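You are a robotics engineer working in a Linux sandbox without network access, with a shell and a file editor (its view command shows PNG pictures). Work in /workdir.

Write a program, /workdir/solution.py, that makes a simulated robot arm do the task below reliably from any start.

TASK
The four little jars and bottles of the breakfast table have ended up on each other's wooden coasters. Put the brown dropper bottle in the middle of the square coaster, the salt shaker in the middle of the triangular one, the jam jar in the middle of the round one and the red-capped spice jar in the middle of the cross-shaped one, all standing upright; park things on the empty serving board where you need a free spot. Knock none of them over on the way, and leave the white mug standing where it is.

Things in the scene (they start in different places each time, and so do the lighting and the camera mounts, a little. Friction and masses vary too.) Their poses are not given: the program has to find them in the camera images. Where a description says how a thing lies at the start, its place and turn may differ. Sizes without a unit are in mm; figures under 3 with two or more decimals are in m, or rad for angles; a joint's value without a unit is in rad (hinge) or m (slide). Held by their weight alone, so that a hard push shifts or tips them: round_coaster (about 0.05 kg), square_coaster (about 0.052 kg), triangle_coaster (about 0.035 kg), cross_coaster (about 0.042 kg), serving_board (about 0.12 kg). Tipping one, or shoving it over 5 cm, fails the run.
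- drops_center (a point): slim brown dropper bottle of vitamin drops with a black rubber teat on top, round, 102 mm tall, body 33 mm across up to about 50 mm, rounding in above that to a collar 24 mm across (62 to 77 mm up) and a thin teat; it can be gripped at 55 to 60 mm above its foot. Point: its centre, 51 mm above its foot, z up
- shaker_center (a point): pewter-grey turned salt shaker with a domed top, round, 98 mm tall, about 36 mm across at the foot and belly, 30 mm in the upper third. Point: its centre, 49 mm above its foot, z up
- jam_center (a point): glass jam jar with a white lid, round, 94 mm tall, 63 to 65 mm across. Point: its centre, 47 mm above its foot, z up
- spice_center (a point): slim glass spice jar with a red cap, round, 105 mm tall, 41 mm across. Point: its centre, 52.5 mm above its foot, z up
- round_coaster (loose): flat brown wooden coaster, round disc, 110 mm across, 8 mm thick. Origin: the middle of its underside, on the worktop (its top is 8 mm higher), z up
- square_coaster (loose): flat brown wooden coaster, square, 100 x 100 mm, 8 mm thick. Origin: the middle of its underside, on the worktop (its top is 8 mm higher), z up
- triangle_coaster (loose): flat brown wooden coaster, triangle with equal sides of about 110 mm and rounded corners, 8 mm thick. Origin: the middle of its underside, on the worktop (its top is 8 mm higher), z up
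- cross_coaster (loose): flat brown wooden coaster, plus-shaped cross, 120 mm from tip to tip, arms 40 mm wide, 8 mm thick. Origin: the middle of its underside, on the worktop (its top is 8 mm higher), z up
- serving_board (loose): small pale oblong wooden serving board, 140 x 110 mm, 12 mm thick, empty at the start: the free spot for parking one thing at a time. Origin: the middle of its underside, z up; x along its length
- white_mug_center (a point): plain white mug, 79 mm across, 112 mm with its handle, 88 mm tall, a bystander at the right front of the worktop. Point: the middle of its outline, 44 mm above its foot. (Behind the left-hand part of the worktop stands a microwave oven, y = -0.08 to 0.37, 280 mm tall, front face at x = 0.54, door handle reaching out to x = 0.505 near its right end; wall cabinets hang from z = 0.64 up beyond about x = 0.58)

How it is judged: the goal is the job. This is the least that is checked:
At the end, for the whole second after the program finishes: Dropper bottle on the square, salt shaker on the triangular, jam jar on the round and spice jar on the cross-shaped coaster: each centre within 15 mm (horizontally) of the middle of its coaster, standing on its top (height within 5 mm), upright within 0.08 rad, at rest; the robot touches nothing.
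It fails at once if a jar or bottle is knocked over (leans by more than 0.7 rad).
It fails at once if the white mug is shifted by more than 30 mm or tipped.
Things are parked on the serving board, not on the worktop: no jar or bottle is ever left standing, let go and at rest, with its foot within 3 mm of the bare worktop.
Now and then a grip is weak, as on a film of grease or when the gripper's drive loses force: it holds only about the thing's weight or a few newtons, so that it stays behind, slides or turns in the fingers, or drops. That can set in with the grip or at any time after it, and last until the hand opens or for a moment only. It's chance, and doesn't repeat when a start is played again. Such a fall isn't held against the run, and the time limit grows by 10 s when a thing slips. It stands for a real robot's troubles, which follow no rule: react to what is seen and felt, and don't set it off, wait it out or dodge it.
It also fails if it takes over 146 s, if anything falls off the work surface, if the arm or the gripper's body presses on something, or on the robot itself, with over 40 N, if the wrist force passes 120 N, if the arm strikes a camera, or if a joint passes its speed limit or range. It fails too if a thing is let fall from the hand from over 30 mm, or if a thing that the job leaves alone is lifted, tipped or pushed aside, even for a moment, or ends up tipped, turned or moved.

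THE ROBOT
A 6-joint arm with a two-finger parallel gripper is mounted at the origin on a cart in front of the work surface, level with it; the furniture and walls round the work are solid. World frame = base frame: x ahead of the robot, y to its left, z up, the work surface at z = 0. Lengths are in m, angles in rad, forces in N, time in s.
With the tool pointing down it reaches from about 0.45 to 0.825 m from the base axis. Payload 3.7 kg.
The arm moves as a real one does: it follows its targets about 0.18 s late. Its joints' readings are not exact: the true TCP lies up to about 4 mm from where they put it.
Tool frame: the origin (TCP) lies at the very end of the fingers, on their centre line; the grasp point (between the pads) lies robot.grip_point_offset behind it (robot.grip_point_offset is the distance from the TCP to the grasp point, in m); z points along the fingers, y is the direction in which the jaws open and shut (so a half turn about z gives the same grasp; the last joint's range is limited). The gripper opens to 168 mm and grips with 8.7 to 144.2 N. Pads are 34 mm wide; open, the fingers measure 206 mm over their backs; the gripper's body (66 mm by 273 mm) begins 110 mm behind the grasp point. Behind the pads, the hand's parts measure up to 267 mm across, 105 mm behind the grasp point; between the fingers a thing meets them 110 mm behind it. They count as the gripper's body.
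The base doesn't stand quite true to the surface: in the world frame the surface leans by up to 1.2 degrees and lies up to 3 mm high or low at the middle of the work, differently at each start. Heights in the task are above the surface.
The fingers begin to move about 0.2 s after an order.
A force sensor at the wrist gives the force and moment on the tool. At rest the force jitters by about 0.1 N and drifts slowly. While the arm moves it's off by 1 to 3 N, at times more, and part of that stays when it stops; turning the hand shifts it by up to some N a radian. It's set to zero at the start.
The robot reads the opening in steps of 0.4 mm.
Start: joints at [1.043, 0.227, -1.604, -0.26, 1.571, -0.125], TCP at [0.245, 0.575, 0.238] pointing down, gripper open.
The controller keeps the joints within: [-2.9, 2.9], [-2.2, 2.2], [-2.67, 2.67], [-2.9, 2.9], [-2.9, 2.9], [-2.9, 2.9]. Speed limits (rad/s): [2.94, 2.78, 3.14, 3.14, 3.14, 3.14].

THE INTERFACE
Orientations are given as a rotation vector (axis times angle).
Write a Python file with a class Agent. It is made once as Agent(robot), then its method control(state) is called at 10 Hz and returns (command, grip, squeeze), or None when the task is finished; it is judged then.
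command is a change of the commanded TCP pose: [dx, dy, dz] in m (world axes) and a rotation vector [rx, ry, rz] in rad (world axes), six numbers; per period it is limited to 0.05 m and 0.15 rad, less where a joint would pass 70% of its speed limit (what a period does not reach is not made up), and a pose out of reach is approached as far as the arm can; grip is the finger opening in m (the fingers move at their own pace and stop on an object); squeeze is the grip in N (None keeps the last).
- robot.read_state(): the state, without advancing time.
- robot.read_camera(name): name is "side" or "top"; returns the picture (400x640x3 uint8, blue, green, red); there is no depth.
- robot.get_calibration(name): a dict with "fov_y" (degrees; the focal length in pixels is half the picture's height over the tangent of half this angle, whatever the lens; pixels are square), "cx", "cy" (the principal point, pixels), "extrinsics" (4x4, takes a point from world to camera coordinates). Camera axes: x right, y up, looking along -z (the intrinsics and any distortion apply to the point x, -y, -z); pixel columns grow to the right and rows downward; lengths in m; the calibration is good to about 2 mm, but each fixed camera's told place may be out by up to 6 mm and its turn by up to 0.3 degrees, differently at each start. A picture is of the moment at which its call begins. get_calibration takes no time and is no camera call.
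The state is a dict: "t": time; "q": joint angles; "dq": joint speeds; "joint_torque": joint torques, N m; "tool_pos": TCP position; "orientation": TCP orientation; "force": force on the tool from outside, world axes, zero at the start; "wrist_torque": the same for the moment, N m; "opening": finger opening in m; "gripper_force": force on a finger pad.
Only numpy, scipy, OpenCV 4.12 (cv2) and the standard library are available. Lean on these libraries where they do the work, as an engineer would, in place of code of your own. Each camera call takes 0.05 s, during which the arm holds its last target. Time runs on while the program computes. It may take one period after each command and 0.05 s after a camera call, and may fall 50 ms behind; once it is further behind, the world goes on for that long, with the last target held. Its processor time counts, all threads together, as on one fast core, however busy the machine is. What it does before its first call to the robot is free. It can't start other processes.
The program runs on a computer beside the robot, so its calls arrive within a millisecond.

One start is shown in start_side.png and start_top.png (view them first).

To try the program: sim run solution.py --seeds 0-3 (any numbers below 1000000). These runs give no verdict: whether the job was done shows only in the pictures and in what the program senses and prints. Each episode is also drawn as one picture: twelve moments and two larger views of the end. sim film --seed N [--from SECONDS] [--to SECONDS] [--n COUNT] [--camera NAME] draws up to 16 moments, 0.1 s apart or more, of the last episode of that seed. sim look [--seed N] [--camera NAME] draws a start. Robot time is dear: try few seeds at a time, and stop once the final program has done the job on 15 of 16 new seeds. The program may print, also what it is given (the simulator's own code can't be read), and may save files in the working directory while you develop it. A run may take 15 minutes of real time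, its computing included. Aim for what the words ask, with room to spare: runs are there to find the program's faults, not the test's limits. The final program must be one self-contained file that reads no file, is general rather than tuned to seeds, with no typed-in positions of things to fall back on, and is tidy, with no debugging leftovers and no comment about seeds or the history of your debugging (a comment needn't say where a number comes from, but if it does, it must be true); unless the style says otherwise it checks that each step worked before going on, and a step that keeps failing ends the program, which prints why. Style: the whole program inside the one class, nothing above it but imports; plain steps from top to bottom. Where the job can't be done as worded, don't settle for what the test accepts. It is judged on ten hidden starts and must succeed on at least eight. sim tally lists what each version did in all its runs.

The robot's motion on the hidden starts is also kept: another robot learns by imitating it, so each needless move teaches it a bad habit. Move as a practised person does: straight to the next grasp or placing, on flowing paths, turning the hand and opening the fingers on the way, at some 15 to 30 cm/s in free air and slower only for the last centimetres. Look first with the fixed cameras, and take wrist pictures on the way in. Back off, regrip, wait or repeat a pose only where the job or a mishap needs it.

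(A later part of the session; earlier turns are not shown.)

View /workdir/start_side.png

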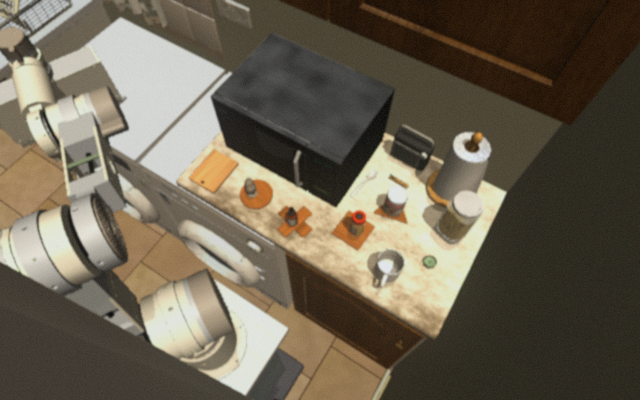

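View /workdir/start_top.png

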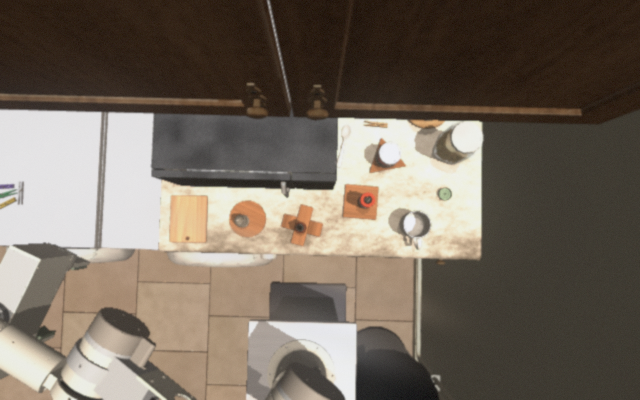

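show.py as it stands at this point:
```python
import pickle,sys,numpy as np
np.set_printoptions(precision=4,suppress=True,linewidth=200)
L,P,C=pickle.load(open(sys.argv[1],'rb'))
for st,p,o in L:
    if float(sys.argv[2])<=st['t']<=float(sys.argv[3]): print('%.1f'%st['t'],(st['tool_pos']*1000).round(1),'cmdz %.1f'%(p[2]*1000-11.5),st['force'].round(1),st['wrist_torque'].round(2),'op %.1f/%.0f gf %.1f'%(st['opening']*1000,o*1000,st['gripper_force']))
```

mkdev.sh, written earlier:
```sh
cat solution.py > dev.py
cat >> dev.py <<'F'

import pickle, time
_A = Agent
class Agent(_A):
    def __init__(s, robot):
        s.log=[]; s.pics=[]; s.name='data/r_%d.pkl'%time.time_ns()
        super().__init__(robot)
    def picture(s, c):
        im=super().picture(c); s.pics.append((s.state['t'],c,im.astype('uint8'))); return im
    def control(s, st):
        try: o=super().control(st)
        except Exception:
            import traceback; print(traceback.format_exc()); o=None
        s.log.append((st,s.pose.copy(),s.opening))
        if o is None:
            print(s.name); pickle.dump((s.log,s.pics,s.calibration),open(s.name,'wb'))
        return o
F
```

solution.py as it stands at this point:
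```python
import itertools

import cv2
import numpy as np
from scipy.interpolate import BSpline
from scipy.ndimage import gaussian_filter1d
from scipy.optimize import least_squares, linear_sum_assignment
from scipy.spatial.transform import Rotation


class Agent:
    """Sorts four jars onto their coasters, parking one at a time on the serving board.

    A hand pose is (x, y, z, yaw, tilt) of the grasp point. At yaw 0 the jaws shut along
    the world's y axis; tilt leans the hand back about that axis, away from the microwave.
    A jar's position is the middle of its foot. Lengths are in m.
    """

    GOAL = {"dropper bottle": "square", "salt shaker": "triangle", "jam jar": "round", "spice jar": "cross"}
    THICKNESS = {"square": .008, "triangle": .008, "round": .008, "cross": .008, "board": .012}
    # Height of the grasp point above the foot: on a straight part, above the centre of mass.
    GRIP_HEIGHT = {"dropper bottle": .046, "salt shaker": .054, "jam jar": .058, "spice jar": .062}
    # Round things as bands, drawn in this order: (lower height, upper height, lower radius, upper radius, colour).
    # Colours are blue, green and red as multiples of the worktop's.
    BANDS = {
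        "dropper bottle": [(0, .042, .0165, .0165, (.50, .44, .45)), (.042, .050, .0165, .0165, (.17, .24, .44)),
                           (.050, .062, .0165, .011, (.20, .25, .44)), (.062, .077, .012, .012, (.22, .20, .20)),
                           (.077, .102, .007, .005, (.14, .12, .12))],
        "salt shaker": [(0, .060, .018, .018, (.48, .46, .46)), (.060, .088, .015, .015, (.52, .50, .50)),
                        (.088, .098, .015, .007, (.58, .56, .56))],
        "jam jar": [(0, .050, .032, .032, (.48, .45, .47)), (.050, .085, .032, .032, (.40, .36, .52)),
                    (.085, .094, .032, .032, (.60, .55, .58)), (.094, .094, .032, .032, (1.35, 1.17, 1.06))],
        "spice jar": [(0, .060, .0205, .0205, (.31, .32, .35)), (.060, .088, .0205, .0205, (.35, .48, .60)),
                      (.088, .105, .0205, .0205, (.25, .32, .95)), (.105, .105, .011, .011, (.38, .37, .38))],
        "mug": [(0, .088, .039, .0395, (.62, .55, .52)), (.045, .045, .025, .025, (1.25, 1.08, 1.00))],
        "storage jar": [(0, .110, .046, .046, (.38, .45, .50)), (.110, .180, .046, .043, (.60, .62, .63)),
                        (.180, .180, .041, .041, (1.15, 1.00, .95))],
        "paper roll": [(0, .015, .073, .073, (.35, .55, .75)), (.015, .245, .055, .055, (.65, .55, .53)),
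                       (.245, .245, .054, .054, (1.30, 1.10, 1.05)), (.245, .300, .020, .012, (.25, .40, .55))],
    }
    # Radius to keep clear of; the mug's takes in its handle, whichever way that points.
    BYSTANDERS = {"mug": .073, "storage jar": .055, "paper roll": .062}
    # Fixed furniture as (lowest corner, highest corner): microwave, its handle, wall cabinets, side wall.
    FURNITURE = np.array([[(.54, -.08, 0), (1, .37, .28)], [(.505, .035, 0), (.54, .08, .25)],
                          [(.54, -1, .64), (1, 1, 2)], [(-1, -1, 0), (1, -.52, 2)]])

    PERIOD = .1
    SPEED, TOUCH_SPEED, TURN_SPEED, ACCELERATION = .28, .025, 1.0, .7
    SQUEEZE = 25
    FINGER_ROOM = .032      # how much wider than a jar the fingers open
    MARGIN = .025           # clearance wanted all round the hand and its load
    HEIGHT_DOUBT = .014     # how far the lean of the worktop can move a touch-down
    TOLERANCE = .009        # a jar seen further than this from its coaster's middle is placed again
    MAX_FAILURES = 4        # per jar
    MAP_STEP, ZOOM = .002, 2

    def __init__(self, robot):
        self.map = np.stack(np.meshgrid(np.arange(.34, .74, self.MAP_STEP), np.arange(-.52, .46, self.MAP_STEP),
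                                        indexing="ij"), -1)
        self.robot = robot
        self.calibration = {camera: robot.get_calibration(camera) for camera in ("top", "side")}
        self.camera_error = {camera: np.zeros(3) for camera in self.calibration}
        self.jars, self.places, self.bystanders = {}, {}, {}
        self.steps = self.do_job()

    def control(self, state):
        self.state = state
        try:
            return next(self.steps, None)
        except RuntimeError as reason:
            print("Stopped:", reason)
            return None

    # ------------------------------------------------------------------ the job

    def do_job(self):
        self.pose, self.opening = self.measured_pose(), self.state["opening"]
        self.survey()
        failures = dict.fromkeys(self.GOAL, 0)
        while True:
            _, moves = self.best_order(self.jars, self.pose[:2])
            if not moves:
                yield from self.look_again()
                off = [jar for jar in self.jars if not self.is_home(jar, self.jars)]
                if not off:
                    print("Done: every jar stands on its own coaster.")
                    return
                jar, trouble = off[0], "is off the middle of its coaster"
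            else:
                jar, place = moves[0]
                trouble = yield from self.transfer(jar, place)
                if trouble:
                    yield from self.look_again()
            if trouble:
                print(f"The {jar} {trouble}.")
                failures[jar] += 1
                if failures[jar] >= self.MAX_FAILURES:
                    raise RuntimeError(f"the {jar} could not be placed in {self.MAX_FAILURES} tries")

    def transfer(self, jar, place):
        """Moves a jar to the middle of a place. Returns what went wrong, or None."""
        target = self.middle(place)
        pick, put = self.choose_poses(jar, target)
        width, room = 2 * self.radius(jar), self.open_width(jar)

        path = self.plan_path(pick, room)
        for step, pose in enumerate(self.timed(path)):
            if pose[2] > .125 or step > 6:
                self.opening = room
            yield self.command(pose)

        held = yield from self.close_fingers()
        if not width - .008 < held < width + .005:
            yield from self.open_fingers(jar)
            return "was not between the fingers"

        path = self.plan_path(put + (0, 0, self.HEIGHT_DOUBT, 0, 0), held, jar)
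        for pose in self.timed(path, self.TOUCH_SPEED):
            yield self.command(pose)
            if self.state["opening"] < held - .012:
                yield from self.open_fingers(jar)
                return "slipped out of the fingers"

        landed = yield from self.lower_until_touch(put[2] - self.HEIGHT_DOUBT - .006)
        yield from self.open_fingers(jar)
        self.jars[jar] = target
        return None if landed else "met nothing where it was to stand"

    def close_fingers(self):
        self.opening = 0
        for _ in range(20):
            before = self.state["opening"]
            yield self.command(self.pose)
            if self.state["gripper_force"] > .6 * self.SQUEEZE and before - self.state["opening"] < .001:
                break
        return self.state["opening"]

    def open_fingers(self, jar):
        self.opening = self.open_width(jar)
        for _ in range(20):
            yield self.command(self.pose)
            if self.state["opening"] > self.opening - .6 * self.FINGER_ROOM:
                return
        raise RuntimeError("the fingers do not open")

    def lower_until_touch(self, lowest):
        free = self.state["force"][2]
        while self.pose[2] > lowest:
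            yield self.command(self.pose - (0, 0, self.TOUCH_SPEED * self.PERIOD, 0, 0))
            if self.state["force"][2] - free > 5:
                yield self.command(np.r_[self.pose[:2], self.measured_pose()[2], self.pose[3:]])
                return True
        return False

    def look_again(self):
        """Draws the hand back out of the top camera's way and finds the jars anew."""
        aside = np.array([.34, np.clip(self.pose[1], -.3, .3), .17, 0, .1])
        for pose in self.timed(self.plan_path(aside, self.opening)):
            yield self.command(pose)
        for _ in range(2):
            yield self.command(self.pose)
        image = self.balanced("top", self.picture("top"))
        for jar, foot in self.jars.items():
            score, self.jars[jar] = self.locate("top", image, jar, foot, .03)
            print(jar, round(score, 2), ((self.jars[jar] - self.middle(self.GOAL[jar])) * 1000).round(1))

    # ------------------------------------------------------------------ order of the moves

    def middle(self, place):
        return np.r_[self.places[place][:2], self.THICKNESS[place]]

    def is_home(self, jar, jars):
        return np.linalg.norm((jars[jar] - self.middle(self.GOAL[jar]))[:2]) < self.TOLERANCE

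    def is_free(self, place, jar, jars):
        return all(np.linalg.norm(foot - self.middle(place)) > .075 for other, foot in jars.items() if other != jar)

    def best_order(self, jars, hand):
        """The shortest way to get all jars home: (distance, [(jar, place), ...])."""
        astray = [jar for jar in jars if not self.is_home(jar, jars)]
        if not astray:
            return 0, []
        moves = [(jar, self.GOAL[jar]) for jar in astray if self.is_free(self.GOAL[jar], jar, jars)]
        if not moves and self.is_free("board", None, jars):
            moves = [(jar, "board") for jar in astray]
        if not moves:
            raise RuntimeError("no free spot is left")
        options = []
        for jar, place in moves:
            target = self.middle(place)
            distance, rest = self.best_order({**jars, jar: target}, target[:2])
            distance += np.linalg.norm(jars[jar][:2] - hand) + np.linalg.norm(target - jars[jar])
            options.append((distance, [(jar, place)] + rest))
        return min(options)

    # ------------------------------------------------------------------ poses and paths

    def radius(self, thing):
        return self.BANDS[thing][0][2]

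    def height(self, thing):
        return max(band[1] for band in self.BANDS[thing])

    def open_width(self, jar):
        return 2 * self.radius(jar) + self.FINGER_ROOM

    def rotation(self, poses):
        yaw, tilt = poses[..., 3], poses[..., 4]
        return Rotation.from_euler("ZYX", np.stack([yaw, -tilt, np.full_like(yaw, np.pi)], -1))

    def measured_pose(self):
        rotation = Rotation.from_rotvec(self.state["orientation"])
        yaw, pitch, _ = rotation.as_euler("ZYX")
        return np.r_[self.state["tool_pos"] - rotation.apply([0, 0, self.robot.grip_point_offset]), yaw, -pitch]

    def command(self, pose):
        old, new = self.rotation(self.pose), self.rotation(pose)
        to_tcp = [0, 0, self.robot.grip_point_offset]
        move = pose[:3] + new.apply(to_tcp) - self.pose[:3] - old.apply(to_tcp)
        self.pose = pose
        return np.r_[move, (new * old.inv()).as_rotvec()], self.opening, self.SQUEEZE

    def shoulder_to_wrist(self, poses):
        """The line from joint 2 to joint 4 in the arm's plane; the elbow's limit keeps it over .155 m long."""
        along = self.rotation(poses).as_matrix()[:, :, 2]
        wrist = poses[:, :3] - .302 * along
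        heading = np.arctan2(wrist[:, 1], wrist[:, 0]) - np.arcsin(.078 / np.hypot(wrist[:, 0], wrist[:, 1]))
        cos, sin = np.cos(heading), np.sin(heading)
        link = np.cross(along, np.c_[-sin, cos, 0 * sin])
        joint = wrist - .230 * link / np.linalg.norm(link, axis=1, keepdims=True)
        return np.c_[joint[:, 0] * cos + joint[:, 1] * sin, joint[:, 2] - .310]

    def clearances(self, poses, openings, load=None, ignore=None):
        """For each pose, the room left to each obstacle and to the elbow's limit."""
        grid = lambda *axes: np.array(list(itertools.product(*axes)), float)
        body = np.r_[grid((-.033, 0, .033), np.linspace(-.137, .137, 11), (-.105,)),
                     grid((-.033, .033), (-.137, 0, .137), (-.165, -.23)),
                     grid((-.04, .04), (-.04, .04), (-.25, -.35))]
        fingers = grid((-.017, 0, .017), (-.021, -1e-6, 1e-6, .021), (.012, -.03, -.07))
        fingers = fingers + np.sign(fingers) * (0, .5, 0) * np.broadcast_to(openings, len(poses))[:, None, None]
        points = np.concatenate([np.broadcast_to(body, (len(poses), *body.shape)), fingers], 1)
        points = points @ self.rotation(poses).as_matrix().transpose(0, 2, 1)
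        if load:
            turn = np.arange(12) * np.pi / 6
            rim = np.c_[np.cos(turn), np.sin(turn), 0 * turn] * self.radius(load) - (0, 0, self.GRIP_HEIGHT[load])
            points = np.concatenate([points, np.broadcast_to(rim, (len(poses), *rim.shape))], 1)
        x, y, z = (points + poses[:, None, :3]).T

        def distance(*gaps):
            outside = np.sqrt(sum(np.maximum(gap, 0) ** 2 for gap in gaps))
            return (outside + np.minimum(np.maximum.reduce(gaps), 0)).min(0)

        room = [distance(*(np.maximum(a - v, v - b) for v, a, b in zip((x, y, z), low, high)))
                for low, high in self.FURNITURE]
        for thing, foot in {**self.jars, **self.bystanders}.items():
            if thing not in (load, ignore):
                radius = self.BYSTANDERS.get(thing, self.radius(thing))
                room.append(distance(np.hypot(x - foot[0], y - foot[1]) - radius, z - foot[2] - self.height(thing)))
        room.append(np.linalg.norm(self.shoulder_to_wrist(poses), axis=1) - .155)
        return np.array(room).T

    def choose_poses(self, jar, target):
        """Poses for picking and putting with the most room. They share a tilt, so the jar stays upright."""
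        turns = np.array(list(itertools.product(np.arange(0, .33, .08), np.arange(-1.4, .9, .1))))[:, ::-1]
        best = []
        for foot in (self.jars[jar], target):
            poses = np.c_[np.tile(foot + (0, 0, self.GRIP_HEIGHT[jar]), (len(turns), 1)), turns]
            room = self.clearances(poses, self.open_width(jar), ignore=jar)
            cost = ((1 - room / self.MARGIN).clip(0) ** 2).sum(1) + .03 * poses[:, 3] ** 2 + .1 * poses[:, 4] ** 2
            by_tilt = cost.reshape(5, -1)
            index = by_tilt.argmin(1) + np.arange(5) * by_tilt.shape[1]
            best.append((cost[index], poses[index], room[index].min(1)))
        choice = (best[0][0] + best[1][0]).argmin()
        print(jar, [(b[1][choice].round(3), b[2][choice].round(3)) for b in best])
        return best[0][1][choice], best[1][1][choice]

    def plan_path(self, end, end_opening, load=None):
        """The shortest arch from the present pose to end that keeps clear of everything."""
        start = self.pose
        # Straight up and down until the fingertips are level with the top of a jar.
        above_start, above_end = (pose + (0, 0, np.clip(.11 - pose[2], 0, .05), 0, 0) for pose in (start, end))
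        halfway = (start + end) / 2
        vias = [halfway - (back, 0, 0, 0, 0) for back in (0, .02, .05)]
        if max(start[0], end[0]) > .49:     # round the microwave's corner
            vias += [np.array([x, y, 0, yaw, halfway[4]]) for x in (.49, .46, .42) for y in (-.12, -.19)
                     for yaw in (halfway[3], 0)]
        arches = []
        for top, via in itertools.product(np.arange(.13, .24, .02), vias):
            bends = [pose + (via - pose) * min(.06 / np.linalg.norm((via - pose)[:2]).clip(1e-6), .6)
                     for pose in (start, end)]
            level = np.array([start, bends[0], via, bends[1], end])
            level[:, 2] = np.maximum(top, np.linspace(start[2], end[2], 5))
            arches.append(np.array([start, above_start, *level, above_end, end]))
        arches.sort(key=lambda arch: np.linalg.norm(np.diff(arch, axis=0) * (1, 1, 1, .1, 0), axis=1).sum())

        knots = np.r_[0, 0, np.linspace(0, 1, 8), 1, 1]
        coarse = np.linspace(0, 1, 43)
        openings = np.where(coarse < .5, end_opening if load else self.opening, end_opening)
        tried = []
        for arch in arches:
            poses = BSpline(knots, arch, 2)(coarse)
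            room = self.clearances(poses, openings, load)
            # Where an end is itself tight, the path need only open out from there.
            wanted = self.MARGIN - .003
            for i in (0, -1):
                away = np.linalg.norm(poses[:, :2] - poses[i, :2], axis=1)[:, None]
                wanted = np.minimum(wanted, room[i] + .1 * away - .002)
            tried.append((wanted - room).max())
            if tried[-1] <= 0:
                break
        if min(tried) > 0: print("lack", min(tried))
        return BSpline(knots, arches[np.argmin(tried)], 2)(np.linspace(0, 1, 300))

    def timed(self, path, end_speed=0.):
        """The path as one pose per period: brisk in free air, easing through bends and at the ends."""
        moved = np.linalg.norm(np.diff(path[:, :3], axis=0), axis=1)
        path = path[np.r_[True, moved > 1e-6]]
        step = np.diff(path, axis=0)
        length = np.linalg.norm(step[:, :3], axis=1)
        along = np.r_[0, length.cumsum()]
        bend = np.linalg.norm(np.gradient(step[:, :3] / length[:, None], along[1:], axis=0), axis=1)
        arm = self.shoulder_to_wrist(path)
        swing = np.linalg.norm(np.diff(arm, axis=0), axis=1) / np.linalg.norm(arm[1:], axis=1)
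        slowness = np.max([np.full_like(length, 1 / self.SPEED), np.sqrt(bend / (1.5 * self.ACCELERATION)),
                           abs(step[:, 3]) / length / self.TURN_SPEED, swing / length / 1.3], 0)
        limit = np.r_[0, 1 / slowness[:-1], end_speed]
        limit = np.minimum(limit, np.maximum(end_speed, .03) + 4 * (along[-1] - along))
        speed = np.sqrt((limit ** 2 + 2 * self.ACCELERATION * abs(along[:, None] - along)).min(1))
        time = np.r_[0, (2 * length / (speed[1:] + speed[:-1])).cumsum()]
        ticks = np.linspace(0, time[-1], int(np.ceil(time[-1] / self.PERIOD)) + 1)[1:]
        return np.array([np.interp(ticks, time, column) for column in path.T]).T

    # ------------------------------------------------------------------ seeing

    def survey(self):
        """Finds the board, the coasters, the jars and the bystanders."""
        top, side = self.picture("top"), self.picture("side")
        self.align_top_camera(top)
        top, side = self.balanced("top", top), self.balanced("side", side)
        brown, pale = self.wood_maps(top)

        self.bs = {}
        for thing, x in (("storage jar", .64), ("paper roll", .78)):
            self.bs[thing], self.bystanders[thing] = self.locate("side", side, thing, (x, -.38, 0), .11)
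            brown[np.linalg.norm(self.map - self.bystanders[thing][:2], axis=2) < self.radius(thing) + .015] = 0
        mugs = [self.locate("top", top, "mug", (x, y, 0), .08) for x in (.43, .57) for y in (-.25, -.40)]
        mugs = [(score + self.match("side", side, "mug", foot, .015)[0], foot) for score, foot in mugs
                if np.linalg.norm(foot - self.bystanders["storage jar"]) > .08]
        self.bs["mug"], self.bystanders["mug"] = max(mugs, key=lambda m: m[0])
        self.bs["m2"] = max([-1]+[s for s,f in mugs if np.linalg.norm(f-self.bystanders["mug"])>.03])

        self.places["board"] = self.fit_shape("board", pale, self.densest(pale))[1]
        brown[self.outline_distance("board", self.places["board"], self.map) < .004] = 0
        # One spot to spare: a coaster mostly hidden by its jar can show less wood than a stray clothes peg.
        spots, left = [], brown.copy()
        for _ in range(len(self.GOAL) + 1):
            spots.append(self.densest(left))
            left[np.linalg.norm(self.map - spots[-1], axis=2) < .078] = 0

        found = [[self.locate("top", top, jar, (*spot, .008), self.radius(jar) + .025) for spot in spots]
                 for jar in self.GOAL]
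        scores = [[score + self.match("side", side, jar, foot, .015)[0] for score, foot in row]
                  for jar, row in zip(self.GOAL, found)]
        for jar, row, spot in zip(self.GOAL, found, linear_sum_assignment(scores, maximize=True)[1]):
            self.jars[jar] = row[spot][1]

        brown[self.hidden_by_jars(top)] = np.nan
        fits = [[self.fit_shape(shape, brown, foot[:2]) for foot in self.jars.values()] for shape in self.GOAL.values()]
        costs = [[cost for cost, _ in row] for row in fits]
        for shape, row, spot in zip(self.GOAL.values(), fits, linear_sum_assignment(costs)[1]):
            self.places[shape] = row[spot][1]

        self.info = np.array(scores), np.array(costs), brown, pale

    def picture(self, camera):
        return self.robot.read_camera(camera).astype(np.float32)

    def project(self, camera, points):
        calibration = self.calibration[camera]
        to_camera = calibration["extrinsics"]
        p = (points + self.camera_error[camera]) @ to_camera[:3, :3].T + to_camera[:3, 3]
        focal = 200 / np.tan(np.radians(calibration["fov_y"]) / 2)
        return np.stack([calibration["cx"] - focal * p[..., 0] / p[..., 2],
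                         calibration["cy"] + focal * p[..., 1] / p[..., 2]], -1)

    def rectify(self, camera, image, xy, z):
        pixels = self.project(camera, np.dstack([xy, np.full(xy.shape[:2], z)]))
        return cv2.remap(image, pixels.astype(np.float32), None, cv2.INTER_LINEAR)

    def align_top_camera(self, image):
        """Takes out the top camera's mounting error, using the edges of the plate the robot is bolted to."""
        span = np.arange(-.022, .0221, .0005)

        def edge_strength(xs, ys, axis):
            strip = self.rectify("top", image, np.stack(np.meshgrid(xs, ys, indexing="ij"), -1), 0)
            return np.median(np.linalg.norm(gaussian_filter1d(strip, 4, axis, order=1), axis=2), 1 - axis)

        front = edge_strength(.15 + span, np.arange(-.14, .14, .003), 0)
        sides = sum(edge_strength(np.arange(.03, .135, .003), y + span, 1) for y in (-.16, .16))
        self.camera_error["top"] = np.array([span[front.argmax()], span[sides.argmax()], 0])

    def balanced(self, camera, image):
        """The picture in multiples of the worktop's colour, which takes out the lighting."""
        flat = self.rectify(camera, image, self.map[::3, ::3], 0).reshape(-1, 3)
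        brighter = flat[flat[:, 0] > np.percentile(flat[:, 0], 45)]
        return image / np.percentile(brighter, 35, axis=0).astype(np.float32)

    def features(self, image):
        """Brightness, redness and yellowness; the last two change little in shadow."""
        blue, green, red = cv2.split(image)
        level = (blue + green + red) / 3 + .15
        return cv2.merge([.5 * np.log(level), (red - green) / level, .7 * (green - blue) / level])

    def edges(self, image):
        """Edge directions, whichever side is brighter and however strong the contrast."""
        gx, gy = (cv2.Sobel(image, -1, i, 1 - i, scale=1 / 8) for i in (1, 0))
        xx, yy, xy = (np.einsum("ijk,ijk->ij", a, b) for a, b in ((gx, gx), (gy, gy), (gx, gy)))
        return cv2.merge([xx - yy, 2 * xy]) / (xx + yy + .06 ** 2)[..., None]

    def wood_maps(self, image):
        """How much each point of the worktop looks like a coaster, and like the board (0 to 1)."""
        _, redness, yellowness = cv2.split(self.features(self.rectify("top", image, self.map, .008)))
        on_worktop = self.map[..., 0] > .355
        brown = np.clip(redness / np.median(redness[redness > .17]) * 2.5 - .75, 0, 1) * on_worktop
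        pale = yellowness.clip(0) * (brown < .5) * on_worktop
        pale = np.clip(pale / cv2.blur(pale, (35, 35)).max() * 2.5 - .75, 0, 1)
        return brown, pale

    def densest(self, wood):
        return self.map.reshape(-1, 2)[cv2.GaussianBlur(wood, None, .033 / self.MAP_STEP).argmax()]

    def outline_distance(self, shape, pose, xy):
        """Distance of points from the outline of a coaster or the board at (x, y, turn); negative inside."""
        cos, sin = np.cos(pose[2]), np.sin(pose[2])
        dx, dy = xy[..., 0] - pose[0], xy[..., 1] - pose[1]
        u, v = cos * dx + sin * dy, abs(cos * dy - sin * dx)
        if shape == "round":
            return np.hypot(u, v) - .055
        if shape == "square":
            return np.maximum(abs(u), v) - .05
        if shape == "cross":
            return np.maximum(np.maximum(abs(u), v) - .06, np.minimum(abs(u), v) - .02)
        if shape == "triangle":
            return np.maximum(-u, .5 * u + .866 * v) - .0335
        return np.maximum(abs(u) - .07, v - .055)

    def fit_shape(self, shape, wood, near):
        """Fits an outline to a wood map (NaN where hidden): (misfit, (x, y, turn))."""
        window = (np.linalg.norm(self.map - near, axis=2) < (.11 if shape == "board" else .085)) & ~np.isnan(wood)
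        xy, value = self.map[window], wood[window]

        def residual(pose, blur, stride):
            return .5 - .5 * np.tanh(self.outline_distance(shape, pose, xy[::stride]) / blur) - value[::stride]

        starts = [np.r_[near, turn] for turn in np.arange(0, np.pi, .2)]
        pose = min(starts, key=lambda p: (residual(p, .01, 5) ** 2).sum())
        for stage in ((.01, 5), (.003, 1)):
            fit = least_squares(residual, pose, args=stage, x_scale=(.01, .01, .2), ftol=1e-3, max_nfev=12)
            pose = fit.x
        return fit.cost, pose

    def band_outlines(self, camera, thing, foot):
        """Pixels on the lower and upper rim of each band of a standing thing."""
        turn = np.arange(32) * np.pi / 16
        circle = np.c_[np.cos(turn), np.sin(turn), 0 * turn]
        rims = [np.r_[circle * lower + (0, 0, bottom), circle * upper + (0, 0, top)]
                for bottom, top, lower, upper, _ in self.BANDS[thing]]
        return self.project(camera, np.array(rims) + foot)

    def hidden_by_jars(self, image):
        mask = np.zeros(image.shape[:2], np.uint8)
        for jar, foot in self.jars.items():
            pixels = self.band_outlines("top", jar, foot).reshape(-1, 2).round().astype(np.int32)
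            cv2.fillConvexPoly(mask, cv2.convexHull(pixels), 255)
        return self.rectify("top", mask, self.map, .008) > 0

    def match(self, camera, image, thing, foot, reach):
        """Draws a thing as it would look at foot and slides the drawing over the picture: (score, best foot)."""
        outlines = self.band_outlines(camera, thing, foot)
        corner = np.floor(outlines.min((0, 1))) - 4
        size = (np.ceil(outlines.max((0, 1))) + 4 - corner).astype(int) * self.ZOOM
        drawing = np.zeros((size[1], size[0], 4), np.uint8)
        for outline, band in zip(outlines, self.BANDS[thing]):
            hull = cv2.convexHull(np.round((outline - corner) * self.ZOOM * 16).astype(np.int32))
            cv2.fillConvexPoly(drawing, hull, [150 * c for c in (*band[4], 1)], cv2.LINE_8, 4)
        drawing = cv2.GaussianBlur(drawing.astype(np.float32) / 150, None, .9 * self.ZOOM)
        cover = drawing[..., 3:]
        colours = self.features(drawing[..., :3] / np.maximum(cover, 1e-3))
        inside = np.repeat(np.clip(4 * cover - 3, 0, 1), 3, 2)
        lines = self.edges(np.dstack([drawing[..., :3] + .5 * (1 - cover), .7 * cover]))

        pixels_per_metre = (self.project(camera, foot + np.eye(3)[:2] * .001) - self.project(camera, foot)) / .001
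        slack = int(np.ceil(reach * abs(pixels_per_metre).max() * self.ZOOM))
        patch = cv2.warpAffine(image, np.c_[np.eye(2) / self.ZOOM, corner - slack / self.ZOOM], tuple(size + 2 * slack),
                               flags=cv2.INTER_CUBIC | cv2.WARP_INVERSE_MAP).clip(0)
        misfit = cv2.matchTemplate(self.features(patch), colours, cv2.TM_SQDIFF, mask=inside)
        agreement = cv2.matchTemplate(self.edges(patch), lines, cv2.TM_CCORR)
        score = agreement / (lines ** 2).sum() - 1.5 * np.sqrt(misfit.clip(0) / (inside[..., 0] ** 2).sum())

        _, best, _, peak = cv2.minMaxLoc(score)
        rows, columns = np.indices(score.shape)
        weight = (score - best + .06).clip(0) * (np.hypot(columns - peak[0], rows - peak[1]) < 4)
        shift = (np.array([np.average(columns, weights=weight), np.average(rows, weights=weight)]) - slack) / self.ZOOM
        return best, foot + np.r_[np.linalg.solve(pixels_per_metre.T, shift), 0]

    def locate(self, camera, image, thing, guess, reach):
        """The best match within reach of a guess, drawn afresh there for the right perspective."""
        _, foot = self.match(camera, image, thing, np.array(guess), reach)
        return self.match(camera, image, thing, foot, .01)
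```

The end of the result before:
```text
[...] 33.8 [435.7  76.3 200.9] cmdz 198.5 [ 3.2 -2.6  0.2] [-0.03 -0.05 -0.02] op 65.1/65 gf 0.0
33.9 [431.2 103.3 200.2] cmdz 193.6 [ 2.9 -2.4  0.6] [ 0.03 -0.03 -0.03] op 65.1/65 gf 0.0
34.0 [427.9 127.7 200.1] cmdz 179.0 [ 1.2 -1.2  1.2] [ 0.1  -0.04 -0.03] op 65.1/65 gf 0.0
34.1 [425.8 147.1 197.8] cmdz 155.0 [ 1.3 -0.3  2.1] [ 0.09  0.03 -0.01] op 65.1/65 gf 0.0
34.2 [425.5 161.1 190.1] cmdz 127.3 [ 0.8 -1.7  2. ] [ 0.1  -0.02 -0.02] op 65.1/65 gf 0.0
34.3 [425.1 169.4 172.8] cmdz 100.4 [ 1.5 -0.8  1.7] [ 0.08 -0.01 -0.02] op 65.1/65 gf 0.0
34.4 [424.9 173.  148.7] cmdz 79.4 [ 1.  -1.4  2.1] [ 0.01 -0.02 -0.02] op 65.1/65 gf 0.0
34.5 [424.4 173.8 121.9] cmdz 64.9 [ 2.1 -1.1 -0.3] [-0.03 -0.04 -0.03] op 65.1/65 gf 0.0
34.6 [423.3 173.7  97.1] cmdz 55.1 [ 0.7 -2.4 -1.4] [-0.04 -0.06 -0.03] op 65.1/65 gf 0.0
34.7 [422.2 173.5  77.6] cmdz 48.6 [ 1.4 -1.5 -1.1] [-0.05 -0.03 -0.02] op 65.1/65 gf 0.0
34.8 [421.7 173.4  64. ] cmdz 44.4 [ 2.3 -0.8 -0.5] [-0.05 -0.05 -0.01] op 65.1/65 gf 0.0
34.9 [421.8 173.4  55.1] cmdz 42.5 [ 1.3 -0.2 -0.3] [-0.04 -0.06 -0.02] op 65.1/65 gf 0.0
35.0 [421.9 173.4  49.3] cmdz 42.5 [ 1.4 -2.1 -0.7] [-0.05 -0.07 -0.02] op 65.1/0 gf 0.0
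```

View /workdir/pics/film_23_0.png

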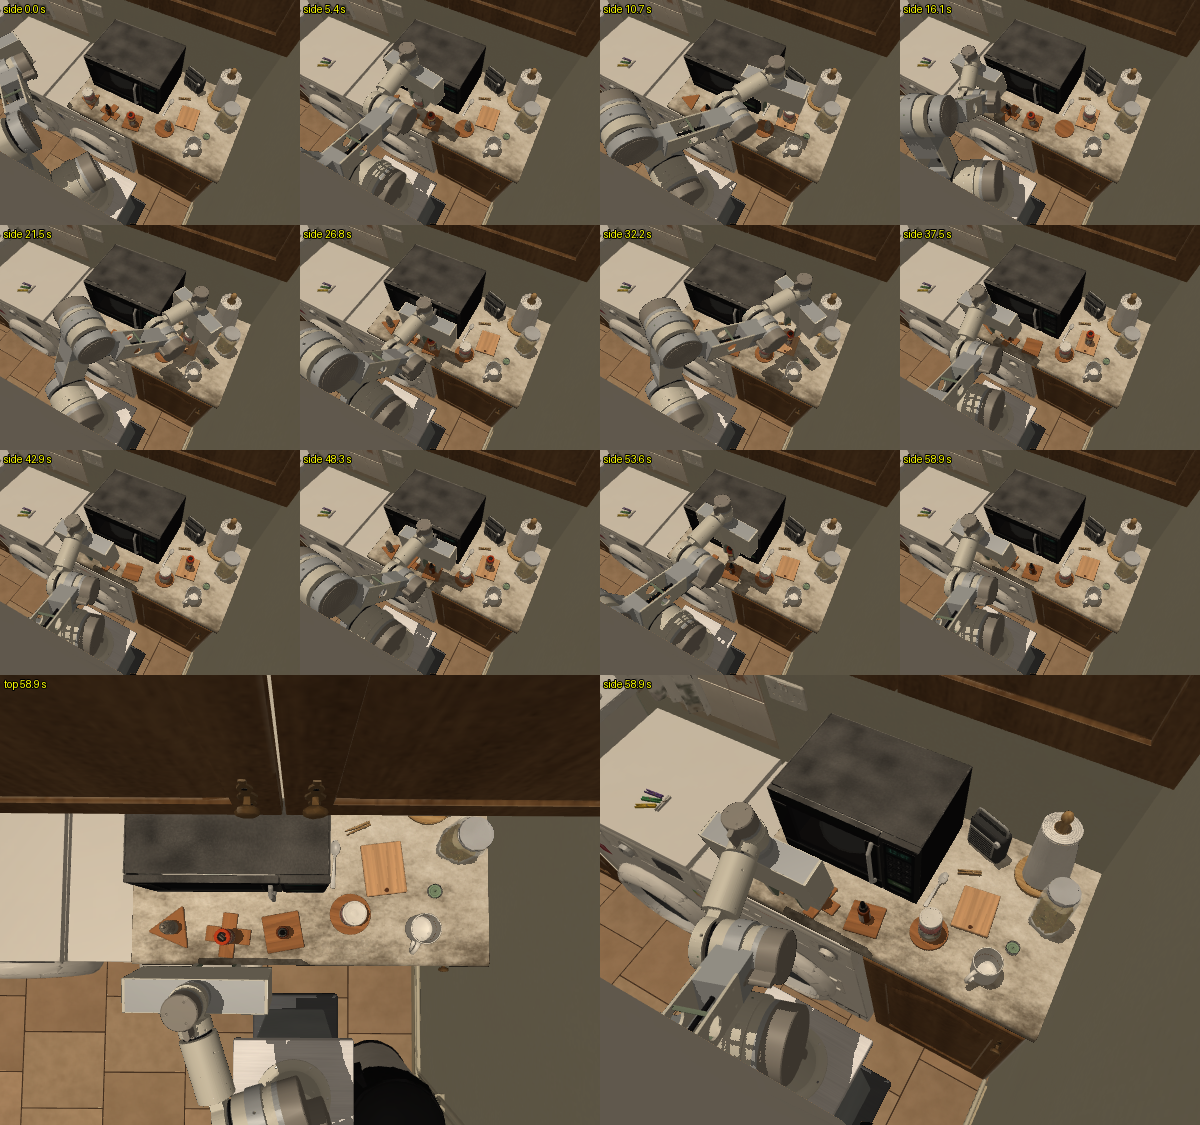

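```bash
cd /workdir; python3 show.py data/r_1799220478654905693.pkl 35.1 37.2; echo; python3 show.py data/r_1799220478654905693.pkl 40 42.6;echo; python3 show.py data/r_1799220478654905693.pkl 45.3 47; sim tally
```

```text
35.2 [421.6 173.7  44.2] cmdz 42.5 [ 1.7 -2.  -0.5] [-0.06 -0.04 -0.02] op 65.1/0 gf 0.0
35.3 [421.8 173.9  43.9] cmdz 42.5 [ 1.4 -1.9 -0.1] [-0.06 -0.05 -0.03] op 55.4/0 gf 0.0
35.4 [421.8 174.   43.8] cmdz 42.5 [ 1.8 -1.8 -0.1] [-0.06 -0.06 -0.03] op 40.4/0 gf 0.0
35.5 [421.8 174.   43.6] cmdz 42.5 [-0.  -2.4  5.1] [-0.17  0.35 -0.  ] op 31.8/0 gf 25.0
35.6 [421.9 174.   43.6] cmdz 45.9 [-1.1 -2.9  9.1] [-0.3   0.72 -0.01] op 31.8/0 gf 25.0
35.7 [421.6 174.   43.4] cmdz 55.8 [ 2.7 -1.8  0.8] [ 0.04 -0.18 -0.03] op 31.8/0 gf 5.5
35.8 [419.5 173.5  43.2] cmdz 72.5 [ 2.3 -1.7 -2.3] [-0.04 -0.06 -0.02] op 31.8/0 gf 4.8
35.9 [418.2 173.2  48.3] cmdz 92.9 [ 1.2 -1.8 -2.6] [-0.03 -0.07 -0.02] op 31.8/0 gf 4.8
36.0 [418.6 173.3  60.6] cmdz 107.5 [ 2.1 -2.4 -1.9] [-0.08 -0.06 -0.02] op 31.8/0 gf 4.8
36.1 [420.2 173.5  78.7] cmdz 115.7 [ 2.2 -1.2  0.4] [-0.09 -0.11 -0.03] op 23.2/0 gf 4.5
36.2 [421.8 173.8  97. ] cmdz 115.7 [ 1.  -1.8  0.7] [-0.01 -0.11 -0.02] op 12.3/65 gf 4.7
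36.3 [422.8 171.8 110.1] cmdz 115.7 [ 1.6 -1.3  2.1] [ 0.   -0.05 -0.02] op 4.1/65 gf 0.1
36.4 [422.8 169.5 115.6] cmdz 115.7 [ 1.5 -2.4  1.5] [-0.11 -0.05 -0.03] op 0.4/65 gf 0.0
36.5 [421.5 168.2 115.1] cmdz 115.7 [ 2.2 -1.5 -0.3] [-0.07 -0.06 -0.01] op 10.1/65 gf 0.0
36.6 [420.9 167.7 114.5] cmdz 115.7 [ 1.7 -1.5 -0.2] [-0.05 -0.06 -0.01] op 25.1/65 gf 0.0
36.7 [421.  167.6 114.6] cmdz 115.7 [ 1.8 -1.6  0.1] [-0.04 -0.05 -0.01] op 40.4/65 gf 0.0
36.8 [421.1 167.6 114.7] cmdz 117.6 [ 1.6 -1.4  0. ] [-0.05 -0.07 -0.01] op 56.1/65 gf 0.0
36.9 [421.1 167.5 114.9] cmdz 120.3 [ 1.6 -1.7 -0.2] [-0.04 -0.08 -0.02] op 64.0/65 gf 0.0
37.0 [420.9 167.5 116.2] cmdz 124.2 [ 2.6 -1.4 -0.3] [-0.04 -0.12 -0.03] op 64.7/65 gf 0.0
37.1 [418.6 167.4 118.9] cmdz 132.4 [ 3.4 -2.3  0.6] [-0.07 -0.27 -0.02] op 65.1/65 gf 0.0
37.2 [410.  167.3 121.7] cmdz 142.7 [ 3.1 -2.5 -0.5] [-0.07 -0.19 -0.02] op 65.1/65 gf 0.0

40.0 [420.2 173.8  43.3] cmdz 42.5 [ 0.8 -2.   3.8] [-0.21  0.2  -0.02] op 31.8/0 gf 25.0
40.1 [420.3 173.8  43.3] cmdz 45.9 [-0.5 -2.3  7.3] [-0.28  0.53 -0.01] op 31.8/0 gf 25.0
40.2 [420.  173.7  43.1] cmdz 55.8 [ 2.  -1.7  0.5] [-0.08 -0.14 -0.02] op 31.8/0 gf 2.5
40.3 [418.  173.3  43. ] cmdz 72.5 [ 1.9 -1.3 -2.3] [-0.02 -0.08 -0.02] op 31.8/0 gf 2.3
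40.4 [416.8 173.   48.3] cmdz 92.9 [ 1.  -1.3 -2.4] [ 0.02 -0.04 -0.03] op 31.8/0 gf 2.3
40.5 [417.3 173.1  60.6] cmdz 107.5 [ 2.4 -2.3 -1. ] [-0.09 -0.09 -0.03] op 31.8/0 gf 2.3
40.6 [418.7 173.4  78.5] cmdz 115.7 [ 1.9 -2.2 -0.8] [-0.11 -0.08 -0.02] op 23.6/0 gf 1.4
40.7 [420.5 173.5  97. ] cmdz 115.7 [ 1.7 -1.4  1.4] [ 0.09 -0.02 -0.01] op 12.7/65 gf 1.5
40.8 [421.5 171.3 110. ] cmdz 115.7 [ 1.3 -1.6  1.7] [-0.05 -0.04 -0.02] op 4.5/65 gf 0.0
40.9 [421.7 168.9 115.5] cmdz 115.7 [ 1.5 -2.2  1.2] [-0.1  -0.05 -0.01] op 0.7/65 gf 0.0
41.0 [420.4 167.7 115.1] cmdz 115.7 [ 1.6 -1.4 -0.3] [-0.07 -0.04 -0.02] op 10.1/65 gf 0.0
41.1 [419.6 167.5 114.5] cmdz 115.7 [ 1.6 -1.4 -0.3] [-0.05 -0.05 -0.03] op 25.1/65 gf 0.0
41.2 [419.7 167.5 114.6] cmdz 115.7 [ 2.  -1.6 -0.2] [-0.06 -0.08 -0.03] op 40.8/65 gf 0.0
41.3 [419.7 167.5 114.6] cmdz 117.6 [ 2.2 -1.6 -0.1] [-0.05 -0.08 -0.03] op 56.1/65 gf 0.0
41.4 [419.7 167.5 114.9] cmdz 120.3 [ 2.4 -1.4 -0.6] [-0.04 -0.08 -0.01] op 64.0/65 gf 0.0
41.5 [419.5 167.5 116.2] cmdz 124.3 [ 2.2 -1.7 -0.7] [-0.03 -0.13 -0.02] op 64.7/65 gf 0.0
41.6 [417.3 167.2 118.9] cmdz 132.4 [ 3.7 -1.9 -0.4] [-0.06 -0.26 -0.02] op 65.1/65 gf 0.0
41.7 [408.9 166.9 121.7] cmdz 142.7 [ 3.3 -2.5 -1.4] [-0.07 -0.18 -0.02] op 65.1/65 gf 0.0
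41.8 [396.1 166.9 127.3] cmdz 149.3 [ 0.8 -2.5 -1.5] [-0.05 -0.04 -0.02] op 65.1/65 gf 0.0
41.9 [382.4 167.2 136.7] cmdz 153.2 [ 1.7 -3.3  0.5] [-0.07  0.13 -0.03] op 65.1/65 gf 0.0
42.0 [370.7 167.7 146.5] cmdz 155.7 [ 1.1 -1.6  0.2] [-0.03  0.22 -0.01] op 65.1/65 gf 0.0
42.1 [361.1 168.  153. ] cmdz 157.5 [ 1.2 -2.5  0.8] [-0.05  0.24 -0.03] op 65.1/65 gf 0.0
42.2 [353.5 167.9 156.4] cmdz 158.5 [ 2.3 -1.2  0.8] [-0.05  0.27 -0.02] op 65.1/65 gf 0.0
42.3 [348.  167.9 158.5] cmdz 158.5 [ 1.5 -2.4  0.6] [-0.07  0.27 -0.02] op 65.1/65 gf 0.0
42.4 [344.5 167.8 159.6] cmdz 158.5 [ 1.4 -1.8  0.4] [-0.06  0.28 -0.03] op 65.1/65 gf 0.0
42.5 [342.6 167.6 159.4] cmdz 156.1 [ 1.5 -2.   0.5] [-0.06  0.24 -0.02] op 65.1/65 gf 0.0

45.4 [421.7 170.2 109.6] cmdz 118.5 [ 1.8 -0.3 -0.3] [ 0.15 -0.03 -0.02] op 31.8/0 gf 25.0
45.5 [422.4 160.6 116. ] cmdz 118.5 [-0.1  0.1 -0.7] [ 0.19  0.03 -0.02] op 31.8/0 gf 25.0
45.6 [424.6 143.4 118.7] cmdz 118.5 [ 2.  -1.2 -0.7] [ 0.15 -0.04 -0.04] op 31.8/0 gf 25.0
45.7 [426.7 120.2 118.9] cmdz 118.5 [ 1.7 -1.  -1.6] [ 0.05 -0.03 -0.03] op 31.8/0 gf 25.0
45.8 [429.4  94.3 119.1] cmdz 116.9 [ 1.4 -2.  -0.5] [-0.08 -0.06 -0.02] op 31.8/0 gf 25.0
45.9 [432.   69.5 119.3] cmdz 110.8 [ 1.5 -4.1 -0.2] [-0.18 -0.1  -0.02] op 31.8/0 gf 25.0
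46.0 [433.7  49.4 118.3] cmdz 99.7 [ 2.1 -4.1 -1.6] [-0.27 -0.06 -0.01] op 31.8/0 gf 25.0
46.1 [435.6  36.3 115.6] cmdz 84.1 [ 1.8 -4.2  0.5] [-0.31 -0.07 -0.02] op 31.8/0 gf 25.0
46.2 [436.4  30.9 107.7] cmdz 72.8 [ 1.7 -3.   0.8] [-0.16 -0.05 -0.02] op 31.8/0 gf 25.0
46.3 [436.2  29.5  95.1] cmdz 65.1 [ 3.2 -2.9 -1. ] [-0.08 -0.09 -0.02] op 31.8/0 gf 25.0
46.4 [434.9  29.4  81.3] cmdz 59.9 [ 1.8 -1.4 -2. ] [-0.05 -0.06 -0.02] op 31.8/0 gf 25.0
46.5 [434.   29.5  70.5] cmdz 56.5 [ 2.2 -1.  -3. ] [-0.06 -0.04 -0.02] op 31.8/0 gf 25.0
46.6 [433.8  29.4  63.4] cmdz 54.0 [ 2.1 -1.2 -1.1] [-0.03 -0.07 -0.02] op 31.8/0 gf 25.0
46.7 [434.1  29.4  59. ] cmdz 51.5 [ 1.4 -1.2 -1.7] [-0.05 -0.06 -0.03] op 31.8/0 gf 25.0
46.8 [434.7  29.3  56.3] cmdz 49.0 [ 1.4 -1.3 -0.8] [-0.04 -0.07 -0.02] op 31.8/0 gf 25.0
46.9 [435.1  29.2  54. ] cmdz 46.5 [ 1.8 -1.1 -0.7] [-0.03 -0.07 -0.02] op 31.8/0 gf 25.0
47.0 [435.2  29.2  51.4] cmdz 44.0 [ 1.7 -0.9 -1.2] [-0.03 -0.04 -0.02] op 31.8/0 gf 25.0
version 1, probe.py: 20 runs, on seeds 0-19; peak wrist force 0 N, highest fall 0 mm, largest shift of a thing to be left alone 0 mm
version 2, probe2.py: 1 runs, on seeds 0; peak wrist force 2 N, highest fall 0 mm, largest shift of a thing to be left alone 0 mm
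version 3, dev.py: 2 runs, on seeds 0-1; peak wrist force 49 N, highest fall 0 mm, largest shift of a thing to be left alone 0 mm
The program as it stands hasn't run.
```

```bash
cd /workdir; python3 - <<'E'
s=open('solution.py').read()
a=s.index('    PERIOD = .1'); b=s.index('    # ------------------------------------------------------------------ order of')
s=s[:a]+'''    PERIOD = .1
    SPEED, TOUCH_SPEED, TURN_SPEED, ACCELERATION = .28, .018, 1.0, .7
    SQUEEZE = 20
    FINGER_ROOM = .032      # how much wider than a jar the fingers open
    MARGIN = .025           # clearance wanted all round the hand and its load
    TOUCH_NOISE = .0015     # scatter of the height at which a jar touches down
    TOLERANCE = .010        # a jar seen further than this from its coaster's middle is placed again
    MAX_FAILURES = 5        # per jar
    MAP_STEP, ZOOM = .002, 2

    def __init__(self, robot):
        self.map = np.stack(np.meshgrid(np.arange(.34, .74, self.MAP_STEP), np.arange(-.52, .46, self.MAP_STEP),
                                        indexing="ij"), -1)
        self.robot = robot
        self.calibration = {camera: robot.get_calibration(camera) for camera in ("top", "side")}
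        self.camera_error = {camera: np.zeros(3) for camera in self.calibration}
        self.jars, self.places, self.bystanders = {}, {}, {}
        self.slope, self.slope_variance = np.zeros(2), np.eye(2) * .011 ** 2
        self.upward_forces = deque(maxlen=9)
        self.squeeze = self.SQUEEZE
        self.steps = self.do_job()

    def control(self, state):
        self.state = state
        self.upward_forces.append(state["force"][2])
        try:
            return next(self.steps, None)
        except RuntimeError as reason:
            print("Stopped:", reason)
            return None

    # ------------------------------------------------------------------ the job

    def do_job(self):
        self.pose, self.opening = self.measured_pose(), self.state["opening"]
        self.survey()
        failures = Counter()
        while True:
            _, moves = self.best_order(self.jars, self.pose[:2])
            if moves:
                jar, place = moves[0]
                trouble = yield from self.transfer(jar, place)
            else:
                yield from self.look_again()
                astray = self.astray(self.jars)
                if not astray:
                    print("Done: every jar stands on its own coaster.")
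                    return
                jar, trouble = astray[0], "is off the middle of its coaster"
            if trouble:
                print(f"The {jar} {trouble}.", round(self.state["t"], 1))
                failures[jar] += 1
                if failures[jar] == self.MAX_FAILURES:
                    raise RuntimeError(f"the {jar} could not be placed in {self.MAX_FAILURES} tries")

    def transfer(self, jar, place):
        """Moves a jar to the middle of a place. Returns what went wrong, or None."""
        target = self.middle(place)
        pick, put = self.choose_poses(jar, target)

        # Reach for the jar and grip it.
        yield from self.move_empty(pick, self.open_width(jar))
        held = yield from self.close_fingers()
        if not -.008 < held - 2 * self.radius(jar) < .005:
            yield from self.open_fingers(jar)
            yield from self.look_again()
            return "was not between the fingers"

        # Carry it to just above the lowest height at which it can be sure not to touch.
        run = (put - pick)[:2]
        doubt = .002 + 2.5 * np.sqrt(run @ self.slope_variance @ run + self.TOUCH_NOISE ** 2)
        slipping, put_back, extra_height = False, False, 0
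        for pose in self.timed(self.plan_path(put + (0, 0, doubt, 0, 0), held, jar), self.TOUCH_SPEED):
            yield self.command(pose + (0, 0, extra_height, 0, 0))
            if self.hand_is_empty() or self.pushed_up(12) and np.linalg.norm((pose - put)[:2]) < .01:
                break
            slipping |= self.state["gripper_force"] < .6 * self.SQUEEZE or abs(self.state["opening"] - held) > .0015
            if slipping:
                self.squeeze = 2 * self.SQUEEZE
                put_back = np.linalg.norm((pose - pick)[:2]) < .003
                if put_back:
                    break
                # It may hang lower now, by as much as stood above the pads.
                extra_height = min(extra_height + .005, self.height(jar) - self.GRIP_HEIGHT[jar])

        # Set it down by feel and let go.
        touched = yield from self.lower_until_touch(pick[2] if put_back else put[2] - doubt - .002,
                                                    self.TOUCH_SPEED * (2 if slipping else 1))
        lost, touch_height = self.hand_is_empty(), self.measured_pose()[2]
        print(jar, "held %.1f" % (held * 1000), "doubt %.1f" % (doubt * 1000), "touch %.1f" % ((touch_height - put[2]) * 1000), touched, slipping, self.slope.round(4))
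        yield from self.open_fingers(jar)
        if lost:
            yield from self.look_again(jar)
            return "slipped out of the fingers"
        if put_back:
            return "was held too weakly and was put back"
        self.jars[jar] = target
        if touched and not slipping and abs(touch_height - put[2]) < doubt:
            self.learn_slope(run, touch_height - put[2])
        elif not touched:
            yield from self.look_again(jar)
        return None

    def move_empty(self, end, opening):
        """Moves the empty hand, setting the fingers once they are clear of the jar they leave."""
        start = self.pose
        poses = self.timed(self.plan_path(end, opening))
        for step, pose in enumerate(poses):
            if np.linalg.norm((pose - start)[:2]) > .04 or step >= len(poses) // 2:
                self.opening = opening
            yield self.command(pose)
            if np.linalg.norm(self.state["force"]) > 30:
                raise RuntimeError("the hand ran into something")

    def close_fingers(self):
        self.opening = 0
        for _ in range(20):
            before = self.state["opening"]
            yield self.command(self.pose)
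            if self.state["gripper_force"] > 1 and before - self.state["opening"] < .001 or self.hand_is_empty():
                break
        return self.state["opening"]

    def open_fingers(self, jar):
        self.opening, self.squeeze = self.open_width(jar), self.SQUEEZE
        for _ in range(20):
            yield self.command(self.pose)
            if self.state["opening"] > self.opening - .75 * self.FINGER_ROOM:
                return
        raise RuntimeError("the fingers do not open")

    def hand_is_empty(self):
        return self.state["opening"] < .004

    def pushed_up(self, force):
        return self.state["force"][2] - np.median(self.upward_forces) > force

    def lower_until_touch(self, lowest, speed):
        """Lowers the hand until its load touches down, and says whether it did."""
        while not self.pushed_up(7):
            if self.hand_is_empty() or self.pose[2] <= lowest and self.state["dq"].std() < 1 and self.measured_pose()[2] < lowest + .003:
                return False
            yield self.command(self.pose - (0, 0, np.clip(self.pose[2] - lowest, 0, speed * self.PERIOD), 0, 0))
        # The target has run ahead of the arm: take it back, so as not to press.
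        while self.pose[2] < self.measured_pose()[2] - .02:
            yield self.command(self.pose + (0, 0, .02, 0, 0))
        yield self.command(np.r_[self.pose[:2], self.measured_pose()[2], self.pose[3:]])
        return True

    def learn_slope(self, run, surprise):
        """Kalman update of the worktop's lean from a touch-down that came higher or lower than expected."""
        spread = self.slope_variance @ run
        gain = spread / (run @ spread + self.TOUCH_NOISE ** 2)
        self.slope = self.slope + gain * surprise
        self.slope_variance = self.slope_variance - np.outer(gain, spread)

    def look_again(self, dropped=None):
        """Draws the hand back out of the top camera's way and finds the jars anew."""
        yield from self.move_empty(np.array([.34, np.clip(self.pose[1], -.3, .3), .17, 0, .1]), self.opening)
        yield self.command(self.pose)
        image = self.balanced("top", self.picture("top"))
        self.picture("side")
        for jar, foot in self.jars.items():
            score, self.jars[jar] = self.locate("top", image, jar, foot, .03)
            print(jar, round(score, 2), ((self.jars[jar] - self.middle(self.GOAL[jar])) * 1000).round(1))
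            if score < .05:
                for _ in range(15): yield self.command(self.pose)
                self.picture("top"), self.picture("side")
                raise RuntimeError(f"the {jar} is not found standing")

'''+s[b:]
s=s.replace("import itertools\n","import itertools\nfrom collections import Counter, deque\n")
s=s.replace('''    def is_home(self, jar, jars):
        return np.linalg.norm((jars[jar] - self.middle(self.GOAL[jar]))[:2]) < self.TOLERANCE
''','''    def astray(self, jars):
        return [jar for jar in jars if np.linalg.norm((jars[jar] - self.middle(self.GOAL[jar]))[:2]) > self.TOLERANCE]
''').replace("astray = [jar for jar in jars if not self.is_home(jar, jars)]","astray = self.astray(jars)")
s=s.replace("self.opening, self.SQUEEZE\n\n    def shoulder","self.opening, self.squeeze\n\n    def shoulder")
s=s.replace('''            poses = np.c_[np.tile(foot + (0, 0, self.GRIP_HEIGHT[jar]), (len(turns), 1)), turns]
''','''            lean = self.slope @ (foot[:2] - np.mean([pose[:2] for pose in self.places.values()], 0))
            poses = np.c_[np.tile(foot + (0, 0, lean + self.GRIP_HEIGHT[jar]), (len(turns), 1)), turns]
''').replace("        print(jar, [(b[1][choice].round(3), b[2][choice].round(3)) for b in best])\n","")
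s=s.replace('''        start = self.pose
        # Straight up''','''        start = self.pose
        if not load and np.linalg.norm((end - start)[:2]) < .005:
            return np.linspace(start, end, 50)
        # Straight up''')
s=s.replace('''        path = path[np.r_[True, moved > 1e-6]]
''','''        if moved.sum() < .002:
            return path[-1:]
        path = path[np.r_[True, moved > 1e-6]]
''').replace("np.maximum(end_speed, .03) + 4 * (along[-1] - along)","(end_speed or .035) + 4 * (along[-1] - along)")
s=s.replace(' and self.state["dq"].std() < 1','')
open('solution.py','w').write(s)
E
sh mkdev.sh; sim run dev.py --seeds 2-5
```

```text
seed 2: ran (39.05 s, 0.55 s of it while the program computed)
  peaks (forces smoothed over 0.04 s; joint_speed as a share of its limit): {'wrist_N': 34.97, 'joint_speed': 0.39}
  printed:
    dropper bottle held 31.8 doubt 7.5 touch 2.9 True False [0. 0.]
    jam jar held 62.5 doubt 6.9 touch 1.7 True False [-0.0017  0.0104]
    salt shaker held 28.8 doubt 7.9 touch 0.3 True False [-0.0013  0.0147]
    spice jar held 40.0 doubt 6.5 touch 1.6 True False [-0.0015  0.0153]
    dropper bottle held 31.8 doubt 7.9 touch 11.9 False True [0.003  0.0149]
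    The dropper bottle was held too weakly and was put back. 31.1
    dropper bottle held 31.8 doubt 7.9 touch 0.4 True False [0.003  0.0149]
    dropper bottle 0.5 [-0.1 -2.5  0. ]
    salt shaker 0.28 [2.5 0.8 0. ]
    jam jar 0.66 [0.1 3.  0. ]
    spice jar 0.34 [-0.1 -1.8  0. ]
    Done: every jar stands on its own coaster.
    data/r_1799220801265324081.pkl
seed 3: ran (42.81 s, 0.51 s of it while the program computed)
  peaks (forces smoothed over 0.04 s; joint_speed as a share of its limit): {'wrist_N': 36.42, 'joint_speed': 0.44}
  printed:
    jam jar held 63.6 doubt 8.5 touch 0.5 True False [0. 0.]
    dropper bottle held 31.4 doubt 8.5 touch 4.2 True False [ 0.     -0.0018]
    jam jar held 63.2 doubt 6.0 touch 1.9 True False [0.0002 0.0066]
    salt shaker held 28.4 doubt 6.7 touch 2.4 True False [0.0005 0.005 ]
    spice jar held 40.0 doubt 6.3 touch 0.3 True False [0.002  0.0076]
    salt shaker held 28.4 doubt 7.1 touch 3.6 True False [0.0011 0.0077]
    dropper bottle 0.48 [-2.8  3.   0. ]
    salt shaker 0.36 [1.6 3.3 0. ]
    jam jar 0.74 [-0.7  1.1  0. ]
    spice jar 0.37 [-0.4 -0.3  0. ]
    Done: every jar stands on its own coaster.
    data/r_1799220801225668766.pkl
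seed 4: ran (48.74 s, 0.54 s of it while the program computed)
  peaks (forces smoothed over 0.04 s; joint_speed as a share of its limit): {'wrist_N': 46.02, 'joint_speed': 0.39}
  printed:
    salt shaker held 31.4 doubt 18.7 touch 2.4 True False [0. 0.]
    spice jar held 40.0 doubt 6.5 touch 1.4 True False [ 0.0006 -0.0038]
    salt shaker held 31.4 doubt 6.5 touch 2.8 True False [ 0.0033 -0.0026]
    dropper bottle held 32.2 doubt 6.4 touch 1.3 True False [-0.0037 -0.0022]
    jam jar held 62.8 doubt 6.5 touch 0.5 True False [-0.0027 -0.0028]
    dropper bottle held 32.2 doubt 6.3 touch 2.3 True False [-0.0016 -0.0024]
    dropper bottle 0.67 [-2.3 -1.   0. ]
    salt shaker 0.72 [-1.7 -1.6  0. ]
    jam jar 0.68 [1.5 1.1 0. ]
    spice jar 0.45 [-0.1  1.4  0. ]
    Done: every jar stands on its own coaster.
    data/r_1799220801223446955.pkl
seed 5: ran (45.41 s, 0.61 s of it while the program computed)
  peaks (forces smoothed over 0.04 s; joint_speed as a share of its limit): {'wrist_N': 37.55, 'joint_speed': 0.33}
  printed:
    jam jar held 62.8 doubt 13.5 touch -5.2 True False [0. 0.]
    salt shaker held 29.2 doubt 9.3 touch 5.0 True False [-0.0019  0.0115]
    jam jar held 62.5 doubt 6.1 touch 2.1 True False [-0.0073  0.0158]
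    dropper bottle held 31.8 doubt 6.1 touch 1.9 True False [-0.0042  0.0157]
    spice jar held 39.6 doubt 6.4 touch 1.8 True False [0.0001 0.0171]
    dropper bottle held 31.8 doubt 5.9 touch 1.8 True False [-0.0033  0.0156]
    dropper bottle 0.59 [-1.4  0.7  0. ]
    salt shaker 0.18 [ 4.9 -3.8  0. ]
    jam jar 0.58 [-3.  -0.4  0. ]
    spice jar 0.32 [-2.  -1.6  0. ]
    Done: every jar stands on its own coaster.
    data/r_1799220801220128240.pkl
seed 2 drawn, picture: /workdir/pics/film_27_2.png
seed 3 drawn, picture: /workdir/pics/film_27_3.png
seed 4 drawn, picture: /workdir/pics/film_27_4.png
seed 5 drawn, picture: /workdir/pics/film_27_5.png
4 run
```

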